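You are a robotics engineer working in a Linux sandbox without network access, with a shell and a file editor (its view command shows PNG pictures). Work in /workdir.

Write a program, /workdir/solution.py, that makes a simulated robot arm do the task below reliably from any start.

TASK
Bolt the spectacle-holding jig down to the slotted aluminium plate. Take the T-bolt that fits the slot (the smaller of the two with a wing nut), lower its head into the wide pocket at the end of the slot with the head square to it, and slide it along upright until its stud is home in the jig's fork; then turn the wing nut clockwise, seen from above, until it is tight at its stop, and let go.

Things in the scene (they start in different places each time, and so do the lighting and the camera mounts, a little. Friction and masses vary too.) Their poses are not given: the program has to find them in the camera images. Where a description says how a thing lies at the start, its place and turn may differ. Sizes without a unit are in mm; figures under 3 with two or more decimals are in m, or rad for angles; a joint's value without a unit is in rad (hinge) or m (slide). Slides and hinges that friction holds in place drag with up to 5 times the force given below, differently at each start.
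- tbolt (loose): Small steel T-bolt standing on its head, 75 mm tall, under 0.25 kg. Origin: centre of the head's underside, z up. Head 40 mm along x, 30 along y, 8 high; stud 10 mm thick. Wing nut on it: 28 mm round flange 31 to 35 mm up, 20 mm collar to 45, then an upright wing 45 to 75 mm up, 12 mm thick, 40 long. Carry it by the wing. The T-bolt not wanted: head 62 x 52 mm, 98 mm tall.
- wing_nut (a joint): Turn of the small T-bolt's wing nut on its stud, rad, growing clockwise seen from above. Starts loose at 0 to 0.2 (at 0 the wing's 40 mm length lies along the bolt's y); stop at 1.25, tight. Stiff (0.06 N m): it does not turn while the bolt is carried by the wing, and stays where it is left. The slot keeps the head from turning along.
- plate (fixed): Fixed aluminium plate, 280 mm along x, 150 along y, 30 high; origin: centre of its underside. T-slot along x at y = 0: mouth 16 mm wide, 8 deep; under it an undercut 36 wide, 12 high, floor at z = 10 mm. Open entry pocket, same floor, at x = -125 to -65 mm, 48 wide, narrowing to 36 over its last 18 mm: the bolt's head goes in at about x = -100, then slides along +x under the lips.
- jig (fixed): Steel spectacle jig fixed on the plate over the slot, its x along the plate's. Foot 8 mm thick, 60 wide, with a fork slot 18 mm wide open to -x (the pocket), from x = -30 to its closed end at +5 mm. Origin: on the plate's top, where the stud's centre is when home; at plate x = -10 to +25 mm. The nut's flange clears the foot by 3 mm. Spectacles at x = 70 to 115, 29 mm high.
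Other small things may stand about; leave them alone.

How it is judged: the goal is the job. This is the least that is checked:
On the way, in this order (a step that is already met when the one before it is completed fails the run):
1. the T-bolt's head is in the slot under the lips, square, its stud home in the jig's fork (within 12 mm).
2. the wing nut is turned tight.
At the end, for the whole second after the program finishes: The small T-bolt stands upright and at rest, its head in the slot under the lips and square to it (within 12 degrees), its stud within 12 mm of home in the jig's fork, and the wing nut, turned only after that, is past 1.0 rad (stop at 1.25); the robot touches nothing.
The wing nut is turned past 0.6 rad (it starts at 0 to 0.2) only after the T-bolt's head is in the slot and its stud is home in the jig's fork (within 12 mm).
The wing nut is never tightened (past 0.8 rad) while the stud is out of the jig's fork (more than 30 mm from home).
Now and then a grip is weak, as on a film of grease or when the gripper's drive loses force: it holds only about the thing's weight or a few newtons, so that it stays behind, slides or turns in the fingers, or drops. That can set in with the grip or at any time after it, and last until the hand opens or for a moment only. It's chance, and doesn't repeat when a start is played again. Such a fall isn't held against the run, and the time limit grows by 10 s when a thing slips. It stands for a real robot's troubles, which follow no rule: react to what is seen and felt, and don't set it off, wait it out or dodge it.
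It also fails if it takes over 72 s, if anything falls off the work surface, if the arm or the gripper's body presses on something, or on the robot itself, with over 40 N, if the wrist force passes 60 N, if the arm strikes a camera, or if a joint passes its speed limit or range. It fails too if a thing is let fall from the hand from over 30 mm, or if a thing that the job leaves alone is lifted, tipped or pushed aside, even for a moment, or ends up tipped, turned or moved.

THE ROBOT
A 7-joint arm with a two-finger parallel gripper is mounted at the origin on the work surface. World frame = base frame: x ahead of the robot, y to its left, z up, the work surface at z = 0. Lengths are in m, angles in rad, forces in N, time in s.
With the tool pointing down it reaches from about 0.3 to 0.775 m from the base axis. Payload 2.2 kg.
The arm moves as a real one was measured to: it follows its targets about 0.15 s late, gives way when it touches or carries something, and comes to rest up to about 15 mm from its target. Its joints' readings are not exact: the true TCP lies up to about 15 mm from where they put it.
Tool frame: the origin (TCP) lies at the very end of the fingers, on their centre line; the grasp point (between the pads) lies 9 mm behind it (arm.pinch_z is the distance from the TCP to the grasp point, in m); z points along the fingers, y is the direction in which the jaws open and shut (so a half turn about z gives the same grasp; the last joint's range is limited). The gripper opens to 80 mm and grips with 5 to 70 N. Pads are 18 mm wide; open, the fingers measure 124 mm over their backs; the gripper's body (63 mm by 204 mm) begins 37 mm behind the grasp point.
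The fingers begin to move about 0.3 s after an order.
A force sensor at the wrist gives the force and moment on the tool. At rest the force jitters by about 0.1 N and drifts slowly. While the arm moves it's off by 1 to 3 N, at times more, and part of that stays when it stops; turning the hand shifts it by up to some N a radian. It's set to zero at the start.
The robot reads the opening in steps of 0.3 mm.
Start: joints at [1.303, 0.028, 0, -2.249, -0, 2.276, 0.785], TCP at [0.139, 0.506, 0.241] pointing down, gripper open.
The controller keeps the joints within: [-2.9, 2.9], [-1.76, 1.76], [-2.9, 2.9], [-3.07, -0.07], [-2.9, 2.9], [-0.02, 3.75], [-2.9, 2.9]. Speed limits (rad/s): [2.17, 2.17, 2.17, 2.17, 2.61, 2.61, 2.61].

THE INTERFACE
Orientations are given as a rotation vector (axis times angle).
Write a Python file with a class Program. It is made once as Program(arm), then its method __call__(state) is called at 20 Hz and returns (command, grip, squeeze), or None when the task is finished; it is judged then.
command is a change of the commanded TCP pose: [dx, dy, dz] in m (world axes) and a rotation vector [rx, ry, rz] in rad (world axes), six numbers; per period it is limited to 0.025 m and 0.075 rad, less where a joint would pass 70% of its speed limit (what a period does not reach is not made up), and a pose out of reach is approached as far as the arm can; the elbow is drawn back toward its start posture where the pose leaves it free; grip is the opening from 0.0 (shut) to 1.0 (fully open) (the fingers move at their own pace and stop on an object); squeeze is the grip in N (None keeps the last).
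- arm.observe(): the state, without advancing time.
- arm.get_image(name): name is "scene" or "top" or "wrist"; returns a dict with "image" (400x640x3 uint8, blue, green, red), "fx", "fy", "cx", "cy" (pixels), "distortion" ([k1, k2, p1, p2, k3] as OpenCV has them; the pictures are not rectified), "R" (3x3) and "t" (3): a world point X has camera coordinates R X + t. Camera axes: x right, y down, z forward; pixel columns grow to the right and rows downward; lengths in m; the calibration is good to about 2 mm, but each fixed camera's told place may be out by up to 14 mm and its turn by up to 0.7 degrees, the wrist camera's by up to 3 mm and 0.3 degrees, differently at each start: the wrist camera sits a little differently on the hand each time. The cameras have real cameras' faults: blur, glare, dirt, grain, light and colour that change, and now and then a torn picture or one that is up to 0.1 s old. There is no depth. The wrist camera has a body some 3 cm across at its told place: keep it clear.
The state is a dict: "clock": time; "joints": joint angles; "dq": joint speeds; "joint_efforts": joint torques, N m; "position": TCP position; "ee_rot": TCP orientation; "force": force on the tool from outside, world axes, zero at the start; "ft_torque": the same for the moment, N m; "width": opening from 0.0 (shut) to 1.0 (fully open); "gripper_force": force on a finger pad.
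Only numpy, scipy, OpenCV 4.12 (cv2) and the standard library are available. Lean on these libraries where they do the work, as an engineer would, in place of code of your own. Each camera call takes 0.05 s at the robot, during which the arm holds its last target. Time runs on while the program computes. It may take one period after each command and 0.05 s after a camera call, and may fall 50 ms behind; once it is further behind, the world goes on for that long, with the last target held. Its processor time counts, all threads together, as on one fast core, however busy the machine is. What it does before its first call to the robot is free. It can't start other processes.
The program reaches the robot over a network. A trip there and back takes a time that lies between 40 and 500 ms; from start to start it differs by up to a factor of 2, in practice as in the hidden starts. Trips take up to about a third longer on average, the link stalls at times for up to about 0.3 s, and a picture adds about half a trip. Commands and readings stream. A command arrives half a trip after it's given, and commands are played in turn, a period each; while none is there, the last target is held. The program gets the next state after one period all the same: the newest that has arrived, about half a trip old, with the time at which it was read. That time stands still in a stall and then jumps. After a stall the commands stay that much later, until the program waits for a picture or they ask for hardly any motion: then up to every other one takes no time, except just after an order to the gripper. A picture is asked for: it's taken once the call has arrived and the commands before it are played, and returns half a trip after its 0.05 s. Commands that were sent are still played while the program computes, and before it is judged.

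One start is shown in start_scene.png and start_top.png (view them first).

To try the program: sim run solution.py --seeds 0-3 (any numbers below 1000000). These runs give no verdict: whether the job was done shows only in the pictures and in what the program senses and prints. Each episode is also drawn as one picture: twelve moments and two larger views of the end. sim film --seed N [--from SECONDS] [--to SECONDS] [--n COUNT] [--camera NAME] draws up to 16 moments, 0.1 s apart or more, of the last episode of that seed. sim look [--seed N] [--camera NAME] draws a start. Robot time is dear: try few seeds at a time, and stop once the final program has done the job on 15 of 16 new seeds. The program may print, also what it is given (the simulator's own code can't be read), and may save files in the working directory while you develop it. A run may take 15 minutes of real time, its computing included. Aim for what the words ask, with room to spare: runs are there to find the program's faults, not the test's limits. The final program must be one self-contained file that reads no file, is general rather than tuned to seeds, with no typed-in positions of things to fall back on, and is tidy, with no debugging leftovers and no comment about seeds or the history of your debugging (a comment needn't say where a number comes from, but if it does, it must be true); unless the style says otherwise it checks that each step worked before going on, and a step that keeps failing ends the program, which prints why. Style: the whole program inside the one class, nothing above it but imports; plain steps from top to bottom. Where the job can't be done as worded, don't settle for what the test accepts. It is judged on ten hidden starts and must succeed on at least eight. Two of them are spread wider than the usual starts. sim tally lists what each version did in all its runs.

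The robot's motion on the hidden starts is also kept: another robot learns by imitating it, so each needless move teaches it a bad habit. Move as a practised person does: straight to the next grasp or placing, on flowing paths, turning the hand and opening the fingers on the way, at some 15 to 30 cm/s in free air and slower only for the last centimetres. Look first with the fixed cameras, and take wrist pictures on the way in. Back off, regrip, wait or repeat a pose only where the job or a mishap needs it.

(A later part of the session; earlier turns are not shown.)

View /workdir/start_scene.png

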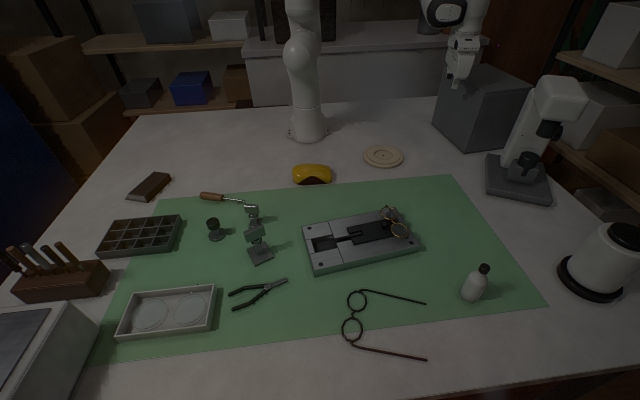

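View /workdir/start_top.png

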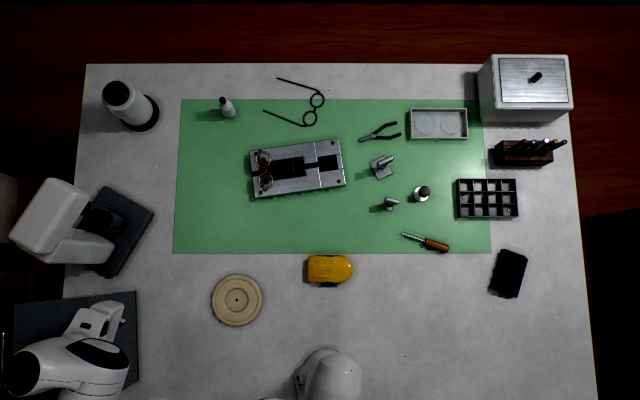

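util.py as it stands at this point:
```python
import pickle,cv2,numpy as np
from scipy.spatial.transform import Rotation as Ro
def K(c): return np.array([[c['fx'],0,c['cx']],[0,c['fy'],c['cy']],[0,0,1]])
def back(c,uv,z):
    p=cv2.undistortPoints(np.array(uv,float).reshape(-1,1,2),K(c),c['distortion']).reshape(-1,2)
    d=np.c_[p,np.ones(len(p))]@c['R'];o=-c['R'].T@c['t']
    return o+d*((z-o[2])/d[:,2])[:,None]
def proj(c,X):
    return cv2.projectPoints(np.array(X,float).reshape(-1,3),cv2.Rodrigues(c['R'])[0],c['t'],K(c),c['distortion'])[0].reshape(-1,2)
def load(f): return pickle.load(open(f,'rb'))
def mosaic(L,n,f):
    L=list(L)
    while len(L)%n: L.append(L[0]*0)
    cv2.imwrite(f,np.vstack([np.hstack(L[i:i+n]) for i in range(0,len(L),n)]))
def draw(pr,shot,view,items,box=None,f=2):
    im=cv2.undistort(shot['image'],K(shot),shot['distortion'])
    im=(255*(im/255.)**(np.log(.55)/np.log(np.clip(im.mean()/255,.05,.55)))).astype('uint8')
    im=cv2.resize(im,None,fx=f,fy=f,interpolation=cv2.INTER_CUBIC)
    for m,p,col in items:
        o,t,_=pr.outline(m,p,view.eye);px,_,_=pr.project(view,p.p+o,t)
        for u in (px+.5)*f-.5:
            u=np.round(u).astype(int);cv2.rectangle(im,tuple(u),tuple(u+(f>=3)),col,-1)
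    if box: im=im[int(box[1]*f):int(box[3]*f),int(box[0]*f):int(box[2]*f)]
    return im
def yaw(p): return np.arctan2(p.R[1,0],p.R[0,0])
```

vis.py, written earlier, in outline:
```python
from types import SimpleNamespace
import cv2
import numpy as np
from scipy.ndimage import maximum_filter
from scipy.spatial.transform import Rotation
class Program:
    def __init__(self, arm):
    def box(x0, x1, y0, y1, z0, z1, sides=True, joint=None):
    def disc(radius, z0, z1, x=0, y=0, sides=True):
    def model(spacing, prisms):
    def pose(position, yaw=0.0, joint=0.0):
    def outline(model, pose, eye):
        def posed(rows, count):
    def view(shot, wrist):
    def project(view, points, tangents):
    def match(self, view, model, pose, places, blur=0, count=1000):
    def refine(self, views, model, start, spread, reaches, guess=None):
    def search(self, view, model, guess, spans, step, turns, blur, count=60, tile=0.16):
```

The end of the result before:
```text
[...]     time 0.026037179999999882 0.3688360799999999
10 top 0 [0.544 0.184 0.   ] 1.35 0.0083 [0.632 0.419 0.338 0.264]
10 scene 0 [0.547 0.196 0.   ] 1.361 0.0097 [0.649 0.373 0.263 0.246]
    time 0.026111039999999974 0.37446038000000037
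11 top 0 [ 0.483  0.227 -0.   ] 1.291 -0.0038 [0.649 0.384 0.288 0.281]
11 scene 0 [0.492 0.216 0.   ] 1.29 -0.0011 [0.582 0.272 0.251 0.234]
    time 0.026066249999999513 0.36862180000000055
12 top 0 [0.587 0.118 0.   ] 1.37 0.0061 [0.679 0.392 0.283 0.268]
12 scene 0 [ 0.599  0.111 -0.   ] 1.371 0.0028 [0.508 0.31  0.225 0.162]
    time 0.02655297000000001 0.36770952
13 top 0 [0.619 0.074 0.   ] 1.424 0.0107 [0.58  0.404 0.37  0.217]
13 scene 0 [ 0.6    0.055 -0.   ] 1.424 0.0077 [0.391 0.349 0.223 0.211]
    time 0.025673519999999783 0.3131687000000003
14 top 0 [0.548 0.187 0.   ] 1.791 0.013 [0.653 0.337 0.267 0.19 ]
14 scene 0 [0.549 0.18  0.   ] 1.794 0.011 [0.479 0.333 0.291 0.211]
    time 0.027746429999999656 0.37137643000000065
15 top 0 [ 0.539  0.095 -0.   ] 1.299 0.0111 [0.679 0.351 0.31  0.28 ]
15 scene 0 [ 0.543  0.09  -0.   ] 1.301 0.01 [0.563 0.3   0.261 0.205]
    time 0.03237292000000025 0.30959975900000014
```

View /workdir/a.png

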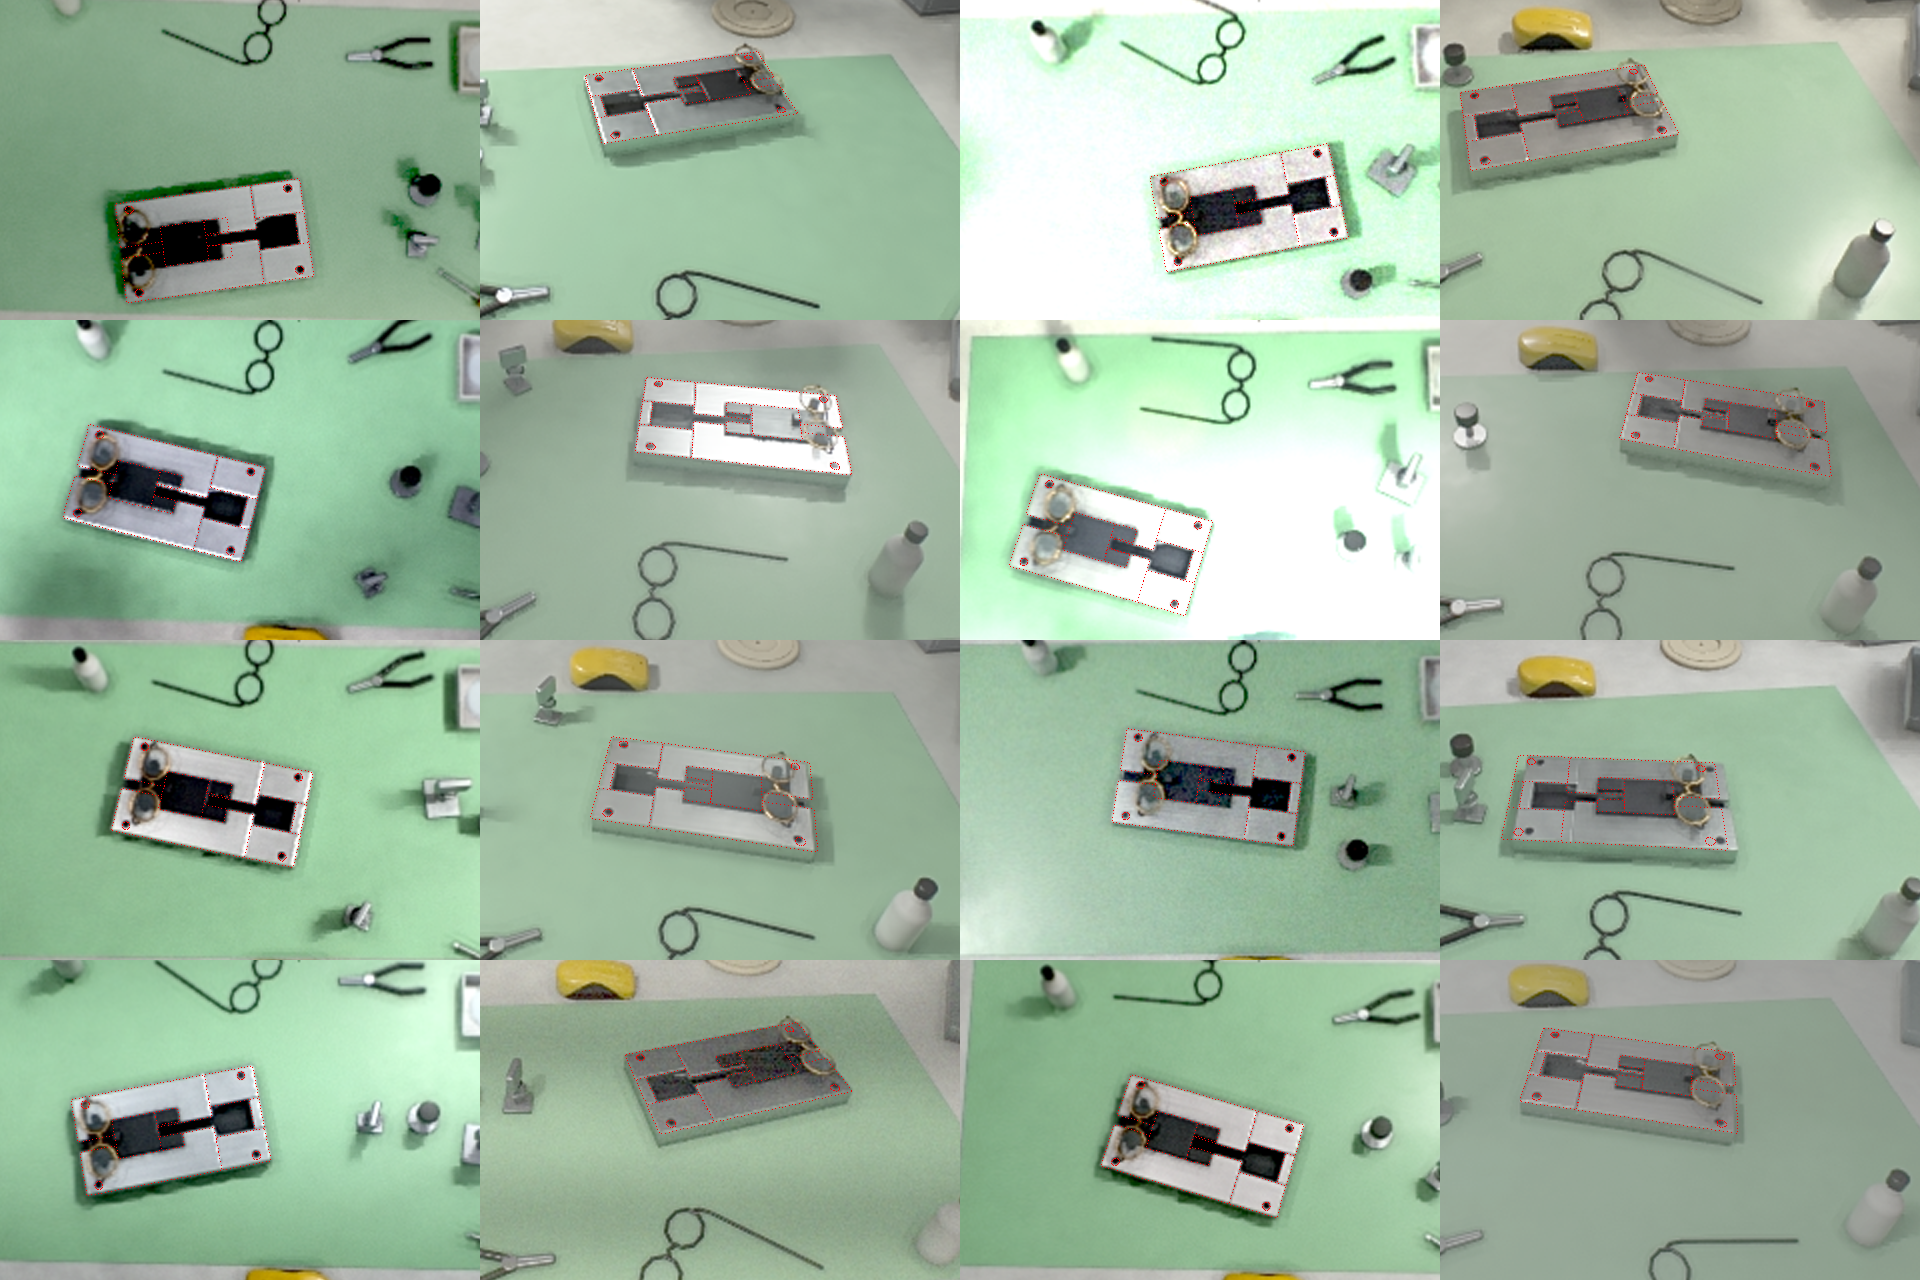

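```bash
cd /workdir; cat >> vis.py <<'E'

    def find_plate(self, view):
        area, turns = self.pose([0.54, 0, 0], 0, 0.008), np.arange(0, 2 * np.pi, np.pi / 20)
        scores, places = self.search(view, self.plate_model, area, [0.24, 0.39, 0], 0.015, turns, 2.5, 80, 1)
        fits = []
        for rough in self.peaks(scores, places, turns, area, 3):
            nudges = np.linspace(-0.08, 0.08, 5)
            near = self.peaks(*self.search(view, self.plate_model, rough, [0.02, 0.02, 0], 0.004, nudges, 1, 150), nudges, rough, 1)[0]
            fits.append(self.refine([view], self.plate_model, near, np.array([.02, .02, 1e-4, 1e-3, 1e-3, .2, .012]), [4, 3, 2]))
        return max(fits, key=lambda fit: fit.score)

    def find_bolts(self, views, model, count):
        area, turns = self.pose([0.53, 0, 0], 0, 0.1), np.arange(0, np.pi, np.pi / 8)
        grids = [self.search(view, model, area, [0.23, 0.46, 0], 0.005, turns, 0.8, 50, 0.235) for view in views]
        scores = sum(maximum_filter(s, (1, 3, 3, 1)) + s for s, _ in grids)
        fits = []
        for rough in self.peaks(scores, grids[0][1], turns, area, count, (15, 7, 7, 1)):
            nudges = np.arange(0, np.pi, np.pi / 16)
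            local = [self.search(view, model, rough, [0.01, 0.01, 0], 0.002, nudges, 0) for view in views]
            total = sum(maximum_filter(s, (1, 3, 3, 1)) + s for s, _ in local)
            near = self.peaks(total, local[0][1], nudges, rough, 1)[0]
            each = [self.refine([view], model, near, np.array([.004, .004, 1e-4, 1e-3, 1e-3, .2, .03]), [2, 1.5]) for view in views]
            near.each = each
            near.score = np.mean([e.score for e in each])
            fits.append(near)
        return fits
E
cat > t1.py <<'E'
from util import *
import vis,time
np.set_printoptions(precision=3,suppress=True,linewidth=200)
pr=vis.Program(None);out=[]
for i in range(16):
    d=load(f'data/s{i}.pkl');t0=time.process_time()
    V=[pr.view(d[n],False) for n in ('top','scene')]
    PL=[pr.find_plate(v) for v in V]
    mid=pr.pose((PL[0].p+PL[1].p)/2,(yaw(PL[0])+yaw(PL[1]))/2)
    for v,p in zip(V,PL):
        T=np.eye(4);T[:3,:3]=p.R@mid.R.T;T[:3,3]=p.p-T[:3,:3]@mid.p
        v.P=v.P@T;v.eye=T[:3,:3].T@(v.eye-T[:3,3])
    t1=time.process_time()
    S=sorted(pr.find_bolts(V,pr.small_model,6),key=lambda f:-f.score)
    B=sorted(pr.find_bolts(V,pr.large_model,3),key=lambda f:-f.score)
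    print(i,'plate',np.array([p.score for p in PL]),'time %.2f %.2f'%(t1-t0,time.process_time()-t1))
    for n,F in (('  S',S),('  B',B)): print(n,*[(str(f.p[:2])+str(np.array([e.score for e in f.each]).round(2))) for f in F[:4]])
    for k,(v,n) in enumerate(zip(V,('top','scene'))):
        out.append(draw(pr,d[n],v,[(pr.small_model,S[0].each[k],(0,0,255)),(pr.large_model,B[0].each[k],(255,0,0))],(340,120,460,250) if n=='top' else (180,160,300,290),4))
mosaic(out[:16],4,'a.png');mosaic(out[16:],4,'b.png')
E
OMP_NUM_THREADS=1 python3 t1.py
```

View /workdir/b.png

```text
0 plate [0.617 0.49 ] time 0.31 0.69
  S [ 0.59 -0.29][0.41 0.44] [ 0.487 -0.217][0.4  0.24] [ 0.489 -0.108][0.37 0.13] [ 0.371 -0.361][0.32 0.12]
  B [ 0.642 -0.196][0.35 0.49] [ 0.565 -0.431][0.37 0.06] [ 0.482 -0.447][0.29 0.11]
1 plate [0.658 0.646] time 0.29 0.73
  S [ 0.492 -0.105][0.38 0.53] [ 0.603 -0.147][0.35 0.34] [0.633 0.047][0.25 0.22] [ 0.39  -0.318][0.42 0.04]
  B [ 0.515 -0.295][0.58 0.5 ] [ 0.573 -0.416][0.4 0.1] [0.584 0.085][0.36 0.06]
2 plate [0.585 0.564] time 0.33 0.71
  S [ 0.512 -0.273][0.3  0.42] [ 0.45  -0.203][0.27 0.33] [0.608 0.01 ][0.3 0.3] [0.576 0.02 ][0.32 0.21]
  B [ 0.612 -0.268][0.42 0.49] [ 0.56 -0.43][0.24 0.19] [ 0.752 -0.415][0.28 0.14]
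3 plate [0.65  0.525] time 0.36 0.70
  S [ 0.407 -0.182][0.45 0.48] [ 0.589 -0.003][0.37 0.26] [ 0.554 -0.381][0.24 0.33] [ 0.628 -0.227][0.26 0.27]
  B [ 0.55  -0.326][0.42 0.52] [0.615 0.041][0.23 0.27] [0.568 0.052][0.33 0.11]
4 plate [0.58 0.57] time 0.32 0.64
  S [ 0.548 -0.252][0.31 0.57] [0.585 0.106][0.34 0.26] [ 0.342 -0.303][0.41 0.16] [ 0.568 -0.423][0.41 0.16]
  B [ 0.48  -0.195][0.45 0.62] [ 0.558 -0.435][0.45 0.12] [0.62 0.09][0.11 0.32]
5 plate [0.603 0.553] time 0.33 0.70
  S [ 0.487 -0.297][0.45 0.36] [ 0.55  -0.342][0.36 0.27] [ 0.552 -0.05 ][0.35 0.17] [ 0.571 -0.148][0.22 0.28]
  B [ 0.586 -0.143][0.48 0.43] [ 0.563 -0.001][0.34 0.09] [ 0.606 -0.007][0.21 0.22]
6 plate [0.561 0.511] time 0.28 0.67
  S [ 0.561 -0.157][0.36 0.51] [ 0.506 -0.225][0.29 0.29] [0.536 0.065][0.3  0.24] [ 0.375 -0.307][0.42 0.09]
  B [ 0.537 -0.307][0.51 0.55] [ 0.54  -0.437][0.34 0.2 ] [ 0.574 -0.436][0.36 0.14]
7 plate [0.702 0.55 ] time 0.34 0.70
  S [ 0.502 -0.19 ][0.53 0.48] [ 0.615 -0.207][0.22 0.27] [ 0.502 -0.287][0.33 0.15] [ 0.496 -0.08 ][0.36 0.11]
  B [ 0.512 -0.283][0.57 0.53] [ 0.495 -0.034][0.35 0.1 ] [ 0.546 -0.432][0.27 0.16]
8 plate [0.604 0.571] time 0.33 0.71
  S [ 0.478 -0.21 ][0.41 0.52] [ 0.56  -0.218][0.3  0.29] [ 0.592 -0.416][0.29 0.24] [ 0.536 -0.041][0.23 0.22]
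  B [ 0.495 -0.333][0.47 0.58] [ 0.578 -0.434][0.45 0.13] [ 0.548 -0.441][0.23 0.29]
9 plate [0.55  0.531] time 0.35 0.67
  S [ 0.552 -0.313][0.37 0.53] [ 0.407 -0.16 ][0.33 0.29] [ 0.557 -0.23 ][0.23 0.29] [0.516 0.005][0.32 0.15]
  B [ 0.58 -0.22][0.34 0.48] [ 0.407 -0.156][0.18 0.21] [ 0.49  -0.432][0.23 0.16]
10 plate [0.631 0.648] time 0.34 0.76
  S [ 0.418 -0.127][0.35 0.48] [ 0.576 -0.185][0.36 0.34] [0.56  0.179][0.38 0.2 ] [0.536 0.055][0.22 0.29]
  B [ 0.54  -0.285][0.55 0.43] [ 0.57  -0.422][0.4  0.08] [0.548 0.048][0.13 0.26]
11 plate [0.602 0.583] time 0.30 0.77
  S [ 0.458 -0.234][0.13 0.57] [ 0.572 -0.427][0.35 0.22] [ 0.485 -0.147][0.26 0.29] [0.46  0.212][0.33 0.18]
  B [ 0.585 -0.227][0.39 0.61] [ 0.565 -0.432][0.42 0.16] [ 0.764 -0.305][0.25 0.32]
12 plate [0.678 0.5  ] time 0.32 0.71
  S [ 0.42  -0.105][0.37 0.41] [ 0.567 -0.316][0.31 0.27] [ 0.609 -0.018][0.2  0.38] [ 0.333 -0.332][0.42 0.08]
  B [ 0.605 -0.237][0.51 0.45] [0.577 0.02 ][0.33 0.19] [0.645 0.23 ][0.24 0.22]
13 plate [0.58  0.569] time 0.29 0.68
  S [ 0.597 -0.137][0.26 0.4 ] [ 0.507 -0.148][0.28 0.27] [ 0.615 -0.08 ][0.34 0.14] [ 0.56  -0.307][0.26 0.17]
  B [ 0.57  -0.297][0.44 0.53] [ 0.614 -0.063][0.25 0.21] [ 0.748 -0.427][0.29 0.11]
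14 plate [0.656 0.48 ] time 0.33 0.70
  S [ 0.573 -0.12 ][0.45 0.43] [ 0.583 -0.202][0.36 0.25] [ 0.525 -0.297][0.36 0.16] [ 0.377 -0.35 ][0.43 0.08]
  B [ 0.545 -0.29 ][0.53 0.46] [ 0.54  -0.428][0.37 0.14] [0.572 0.092][0.39 0.08]
15 plate [0.677 0.563] time 0.38 0.70
  S [ 0.504 -0.27 ][0.46 0.48] [ 0.565 -0.342][0.32 0.29] [ 0.363 -0.323][0.49 0.11] [ 0.566 -0.177][0.32 0.27]
  B [ 0.587 -0.335][0.51 0.46] [0.518 0.   ][0.42 0.16] [0.602 0.21 ][0.26 0.19]
```

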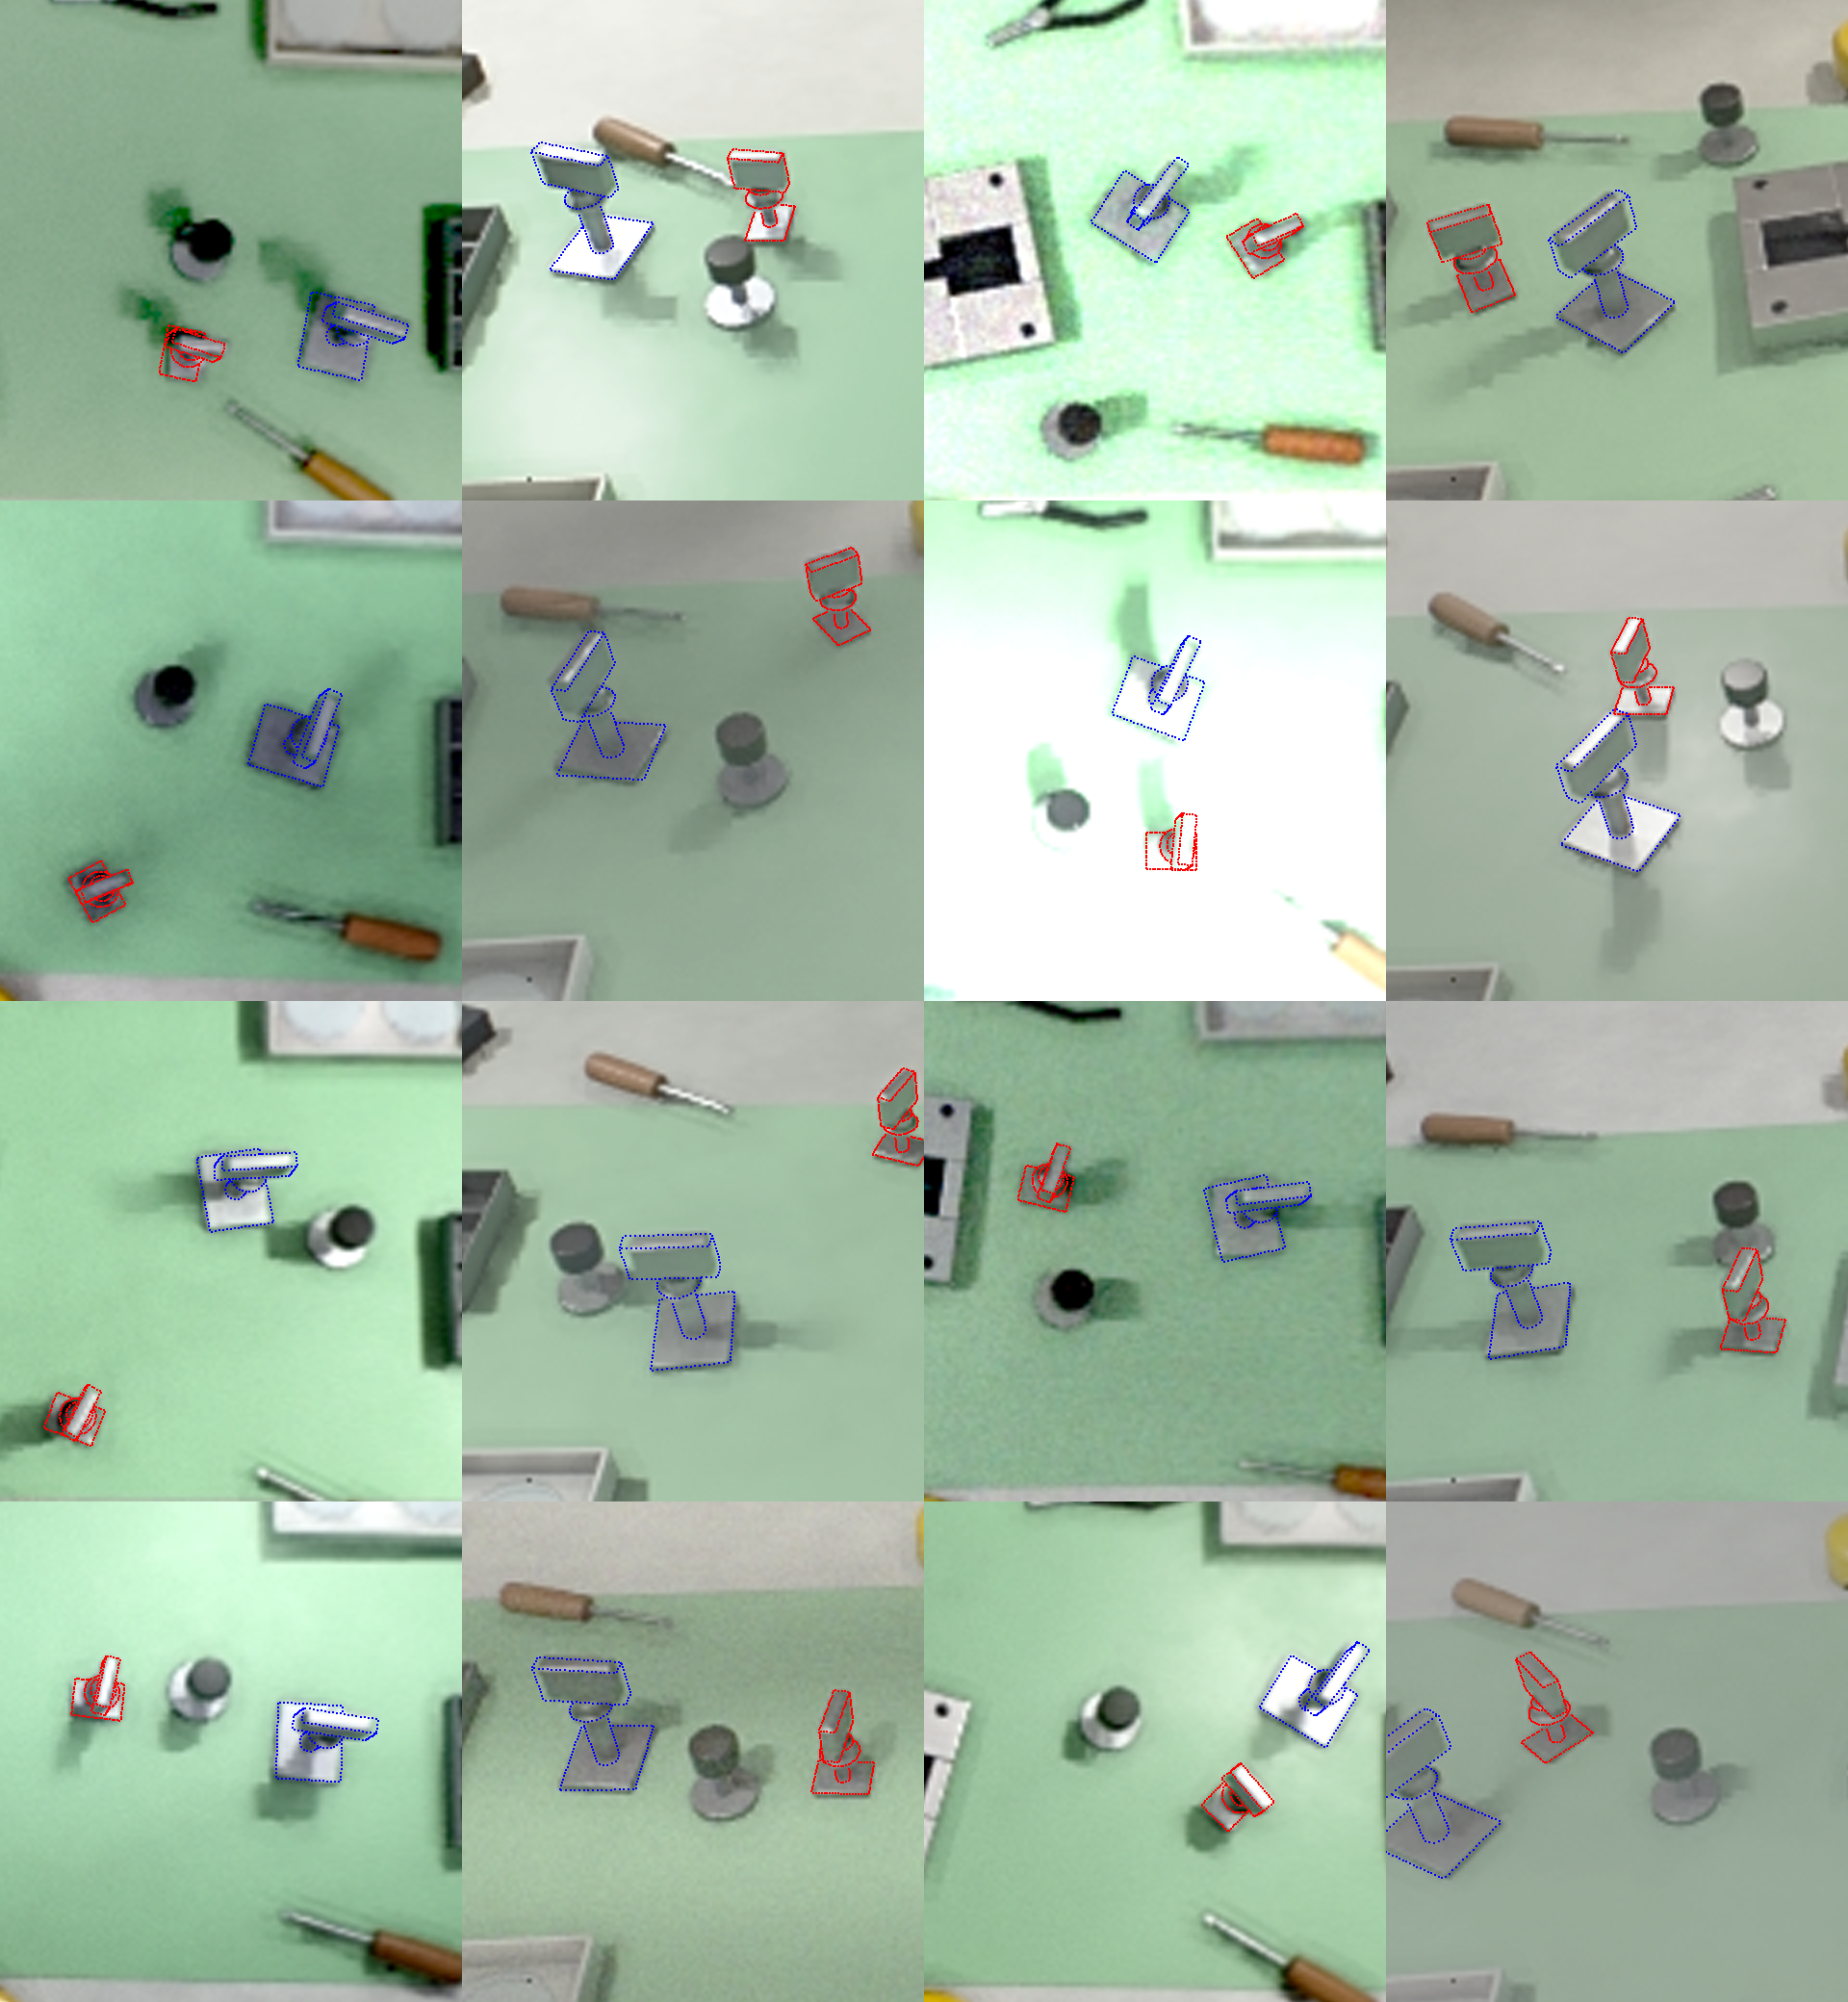

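```bash
cd /workdir; cat > t2.py <<'E'
from util import *
import vis,time
from scipy.optimize import minimize
np.set_printoptions(precision=4,suppress=True,linewidth=200)
pr=vis.Program(None);disc=pr.disc;box=pr.box
kn={0:(.487,-.217),1:(.603,-.147),2:(.45,-.203),3:(.628,-.227),5:(.55,-.342),6:(.506,-.225),8:(.56,-.218),9:(.407,-.16),10:(.576,-.185),12:(.567,-.316),14:(.583,-.202),15:(.566,-.177)}
V=[(pr.view(load(f'data/s{i}.pkl')[n],False),xy) for i,xy in kn.items() for n in('top','scene')]
def f(q):
    m=pr.model(.004,[disc(q[0],0,q[1],sides=False),disc(q[2],q[3],q[4])])
    return np.mean([pr.search(v,m,pr.pose([*xy,0]),[.025,.025,0],.001,[0],0)[0].max() for v,xy in V])
q=np.array([25,8,18,40,60.])
for it in range(3):
  for k in range(5):
    c=[f(q+np.eye(5)[k]*d) for d in(-2,-1,0,1,2)];q[k]+=np.argmax(c)-2
  print(q,max(c))
L,P=load('data/survey.pkl');out=[]
for k in range(3):
    v=pr.view(P[k][0],True);g=pr.pose([.562,.147,0],1.618,0.);t=time.time()
    nud=np.linspace(-.04,.04,3)
    c=pr.peaks(*pr.search(v,pr.plate_model,g,[.024,.024,.008],.004,nud,4,150),nud,g,1)[0]
    f=pr.refine([v],pr.plate_model,c,np.array([.02,.02,.02,.02,.02,.1,.012]),[12,8,6,4,3,3]);print(f.p,Ro.from_matrix(f.R).as_euler('xyz'),f.joint,f.score,time.time()-t)
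    out.append(draw(pr,P[k][0],v,[(pr.plate_model,f,(0,0,255))],f=1.5))
for k in (4,5):
    v=pr.view(P[k][0],True);g=pr.pose([.407,-.182,0],0,0.1);t=time.time()
    nud=np.arange(0,np.pi,.15)
    c=pr.peaks(*pr.search(v,pr.small_model,g,[.03,.03,.008],.004,nud,4,80),nud,g,1)[0]
    f=pr.refine([v],pr.small_model,c,np.array([.02,.02,.02,.01,.01,.2,.1]),[12,8,6,4,3,3]);print(f.p,Ro.from_matrix(f.R).as_euler('xyz'),f.joint,f.score,time.time()-t)
    out.append(draw(pr,P[k][0],v,[(pr.small_model,f,(0,0,255))],(250,150,570,350),3))
mosaic(out,2,'a.png')
E
OMP_NUM_THREADS=1 python3 t2.py
```

View /workdir/a.png

```text
[24.  8. 16. 41. 60.] 0.7652406841516495
[25.  8. 15. 41. 60.] 0.7730322778224945
[25.  9. 15. 41. 60.] 0.7740754609306654
[0.5636 0.1445 0.0044] [-0.0064 -0.0033  1.595 ] -0.006283880811721134 0.79213095 0.03602313995361328
[0.5633 0.1461 0.003 ] [0.0087 0.0055 1.5995] -0.005343480240053132 0.47703245 0.03484177589416504
[0.5647 0.1467 0.0068] [0.0062 0.     1.5905] 0.00037749222307538455 0.3492609 0.03260397911071777
[ 0.4023 -0.1838  0.0053] [ 0.0001 -0.0045  1.8945] 0.18176072834635604 0.6921064 0.05046892166137695
[ 0.4027 -0.1825  0.0065] [-0.0029 -0.0078  1.8946] 0.12139875887806187 0.6408329 0.049521446228027344
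```

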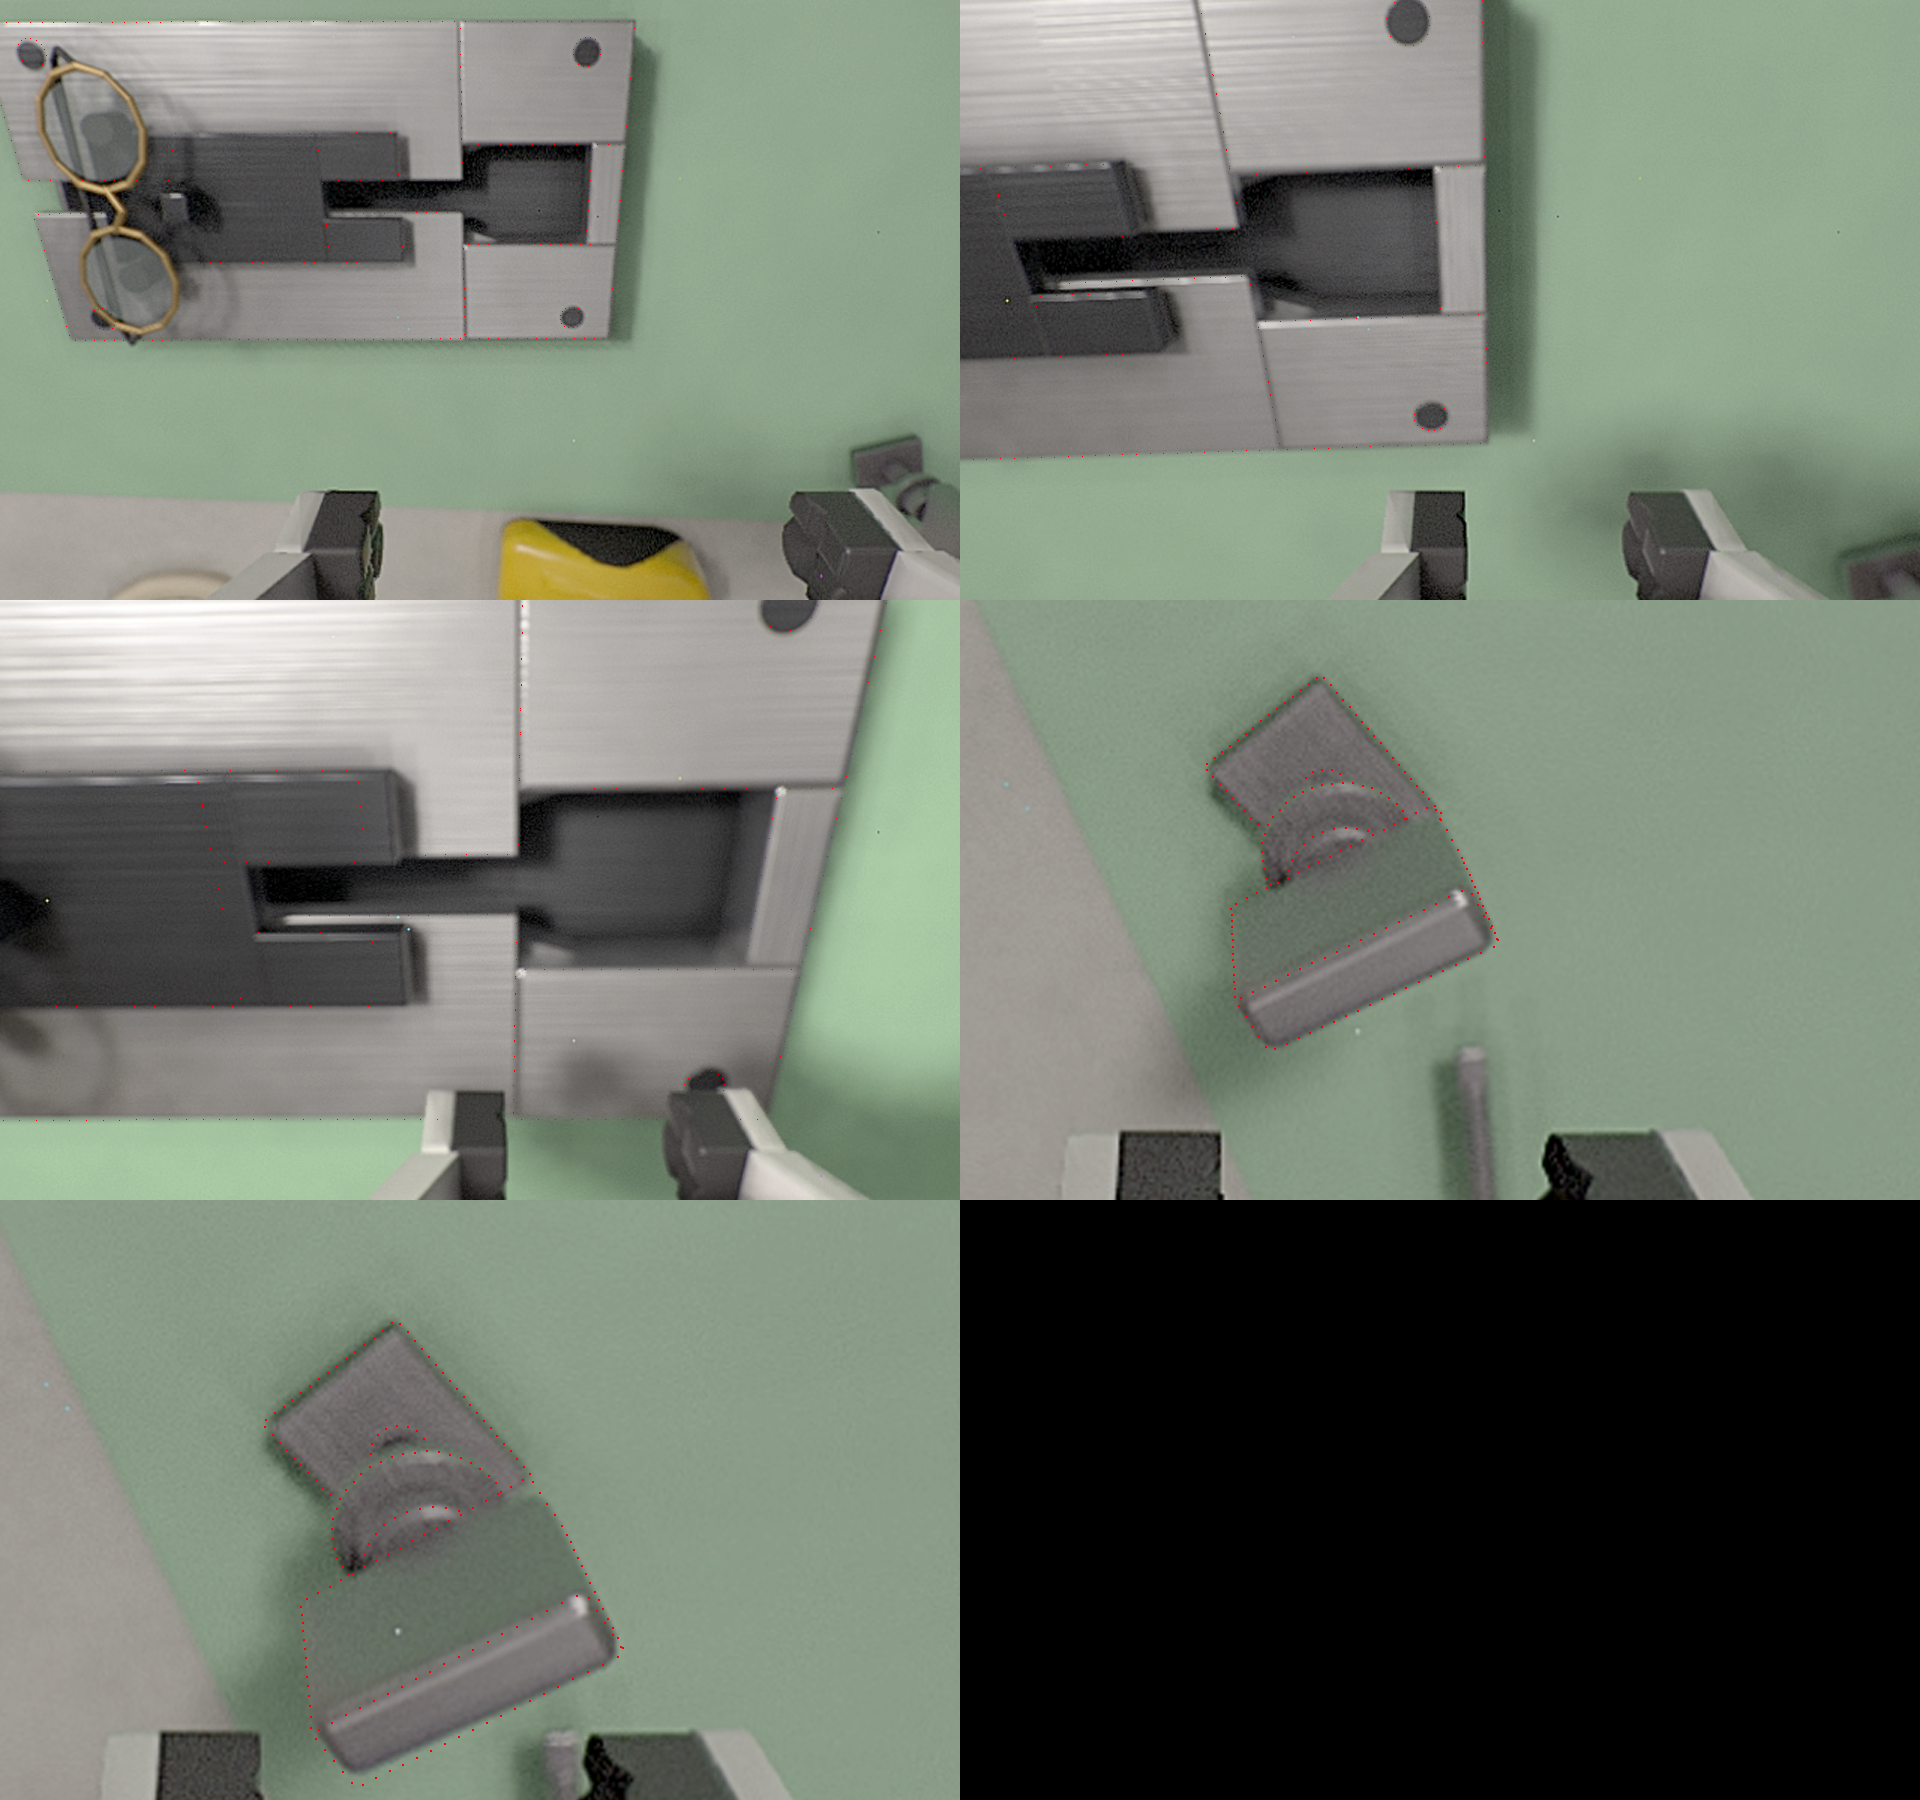

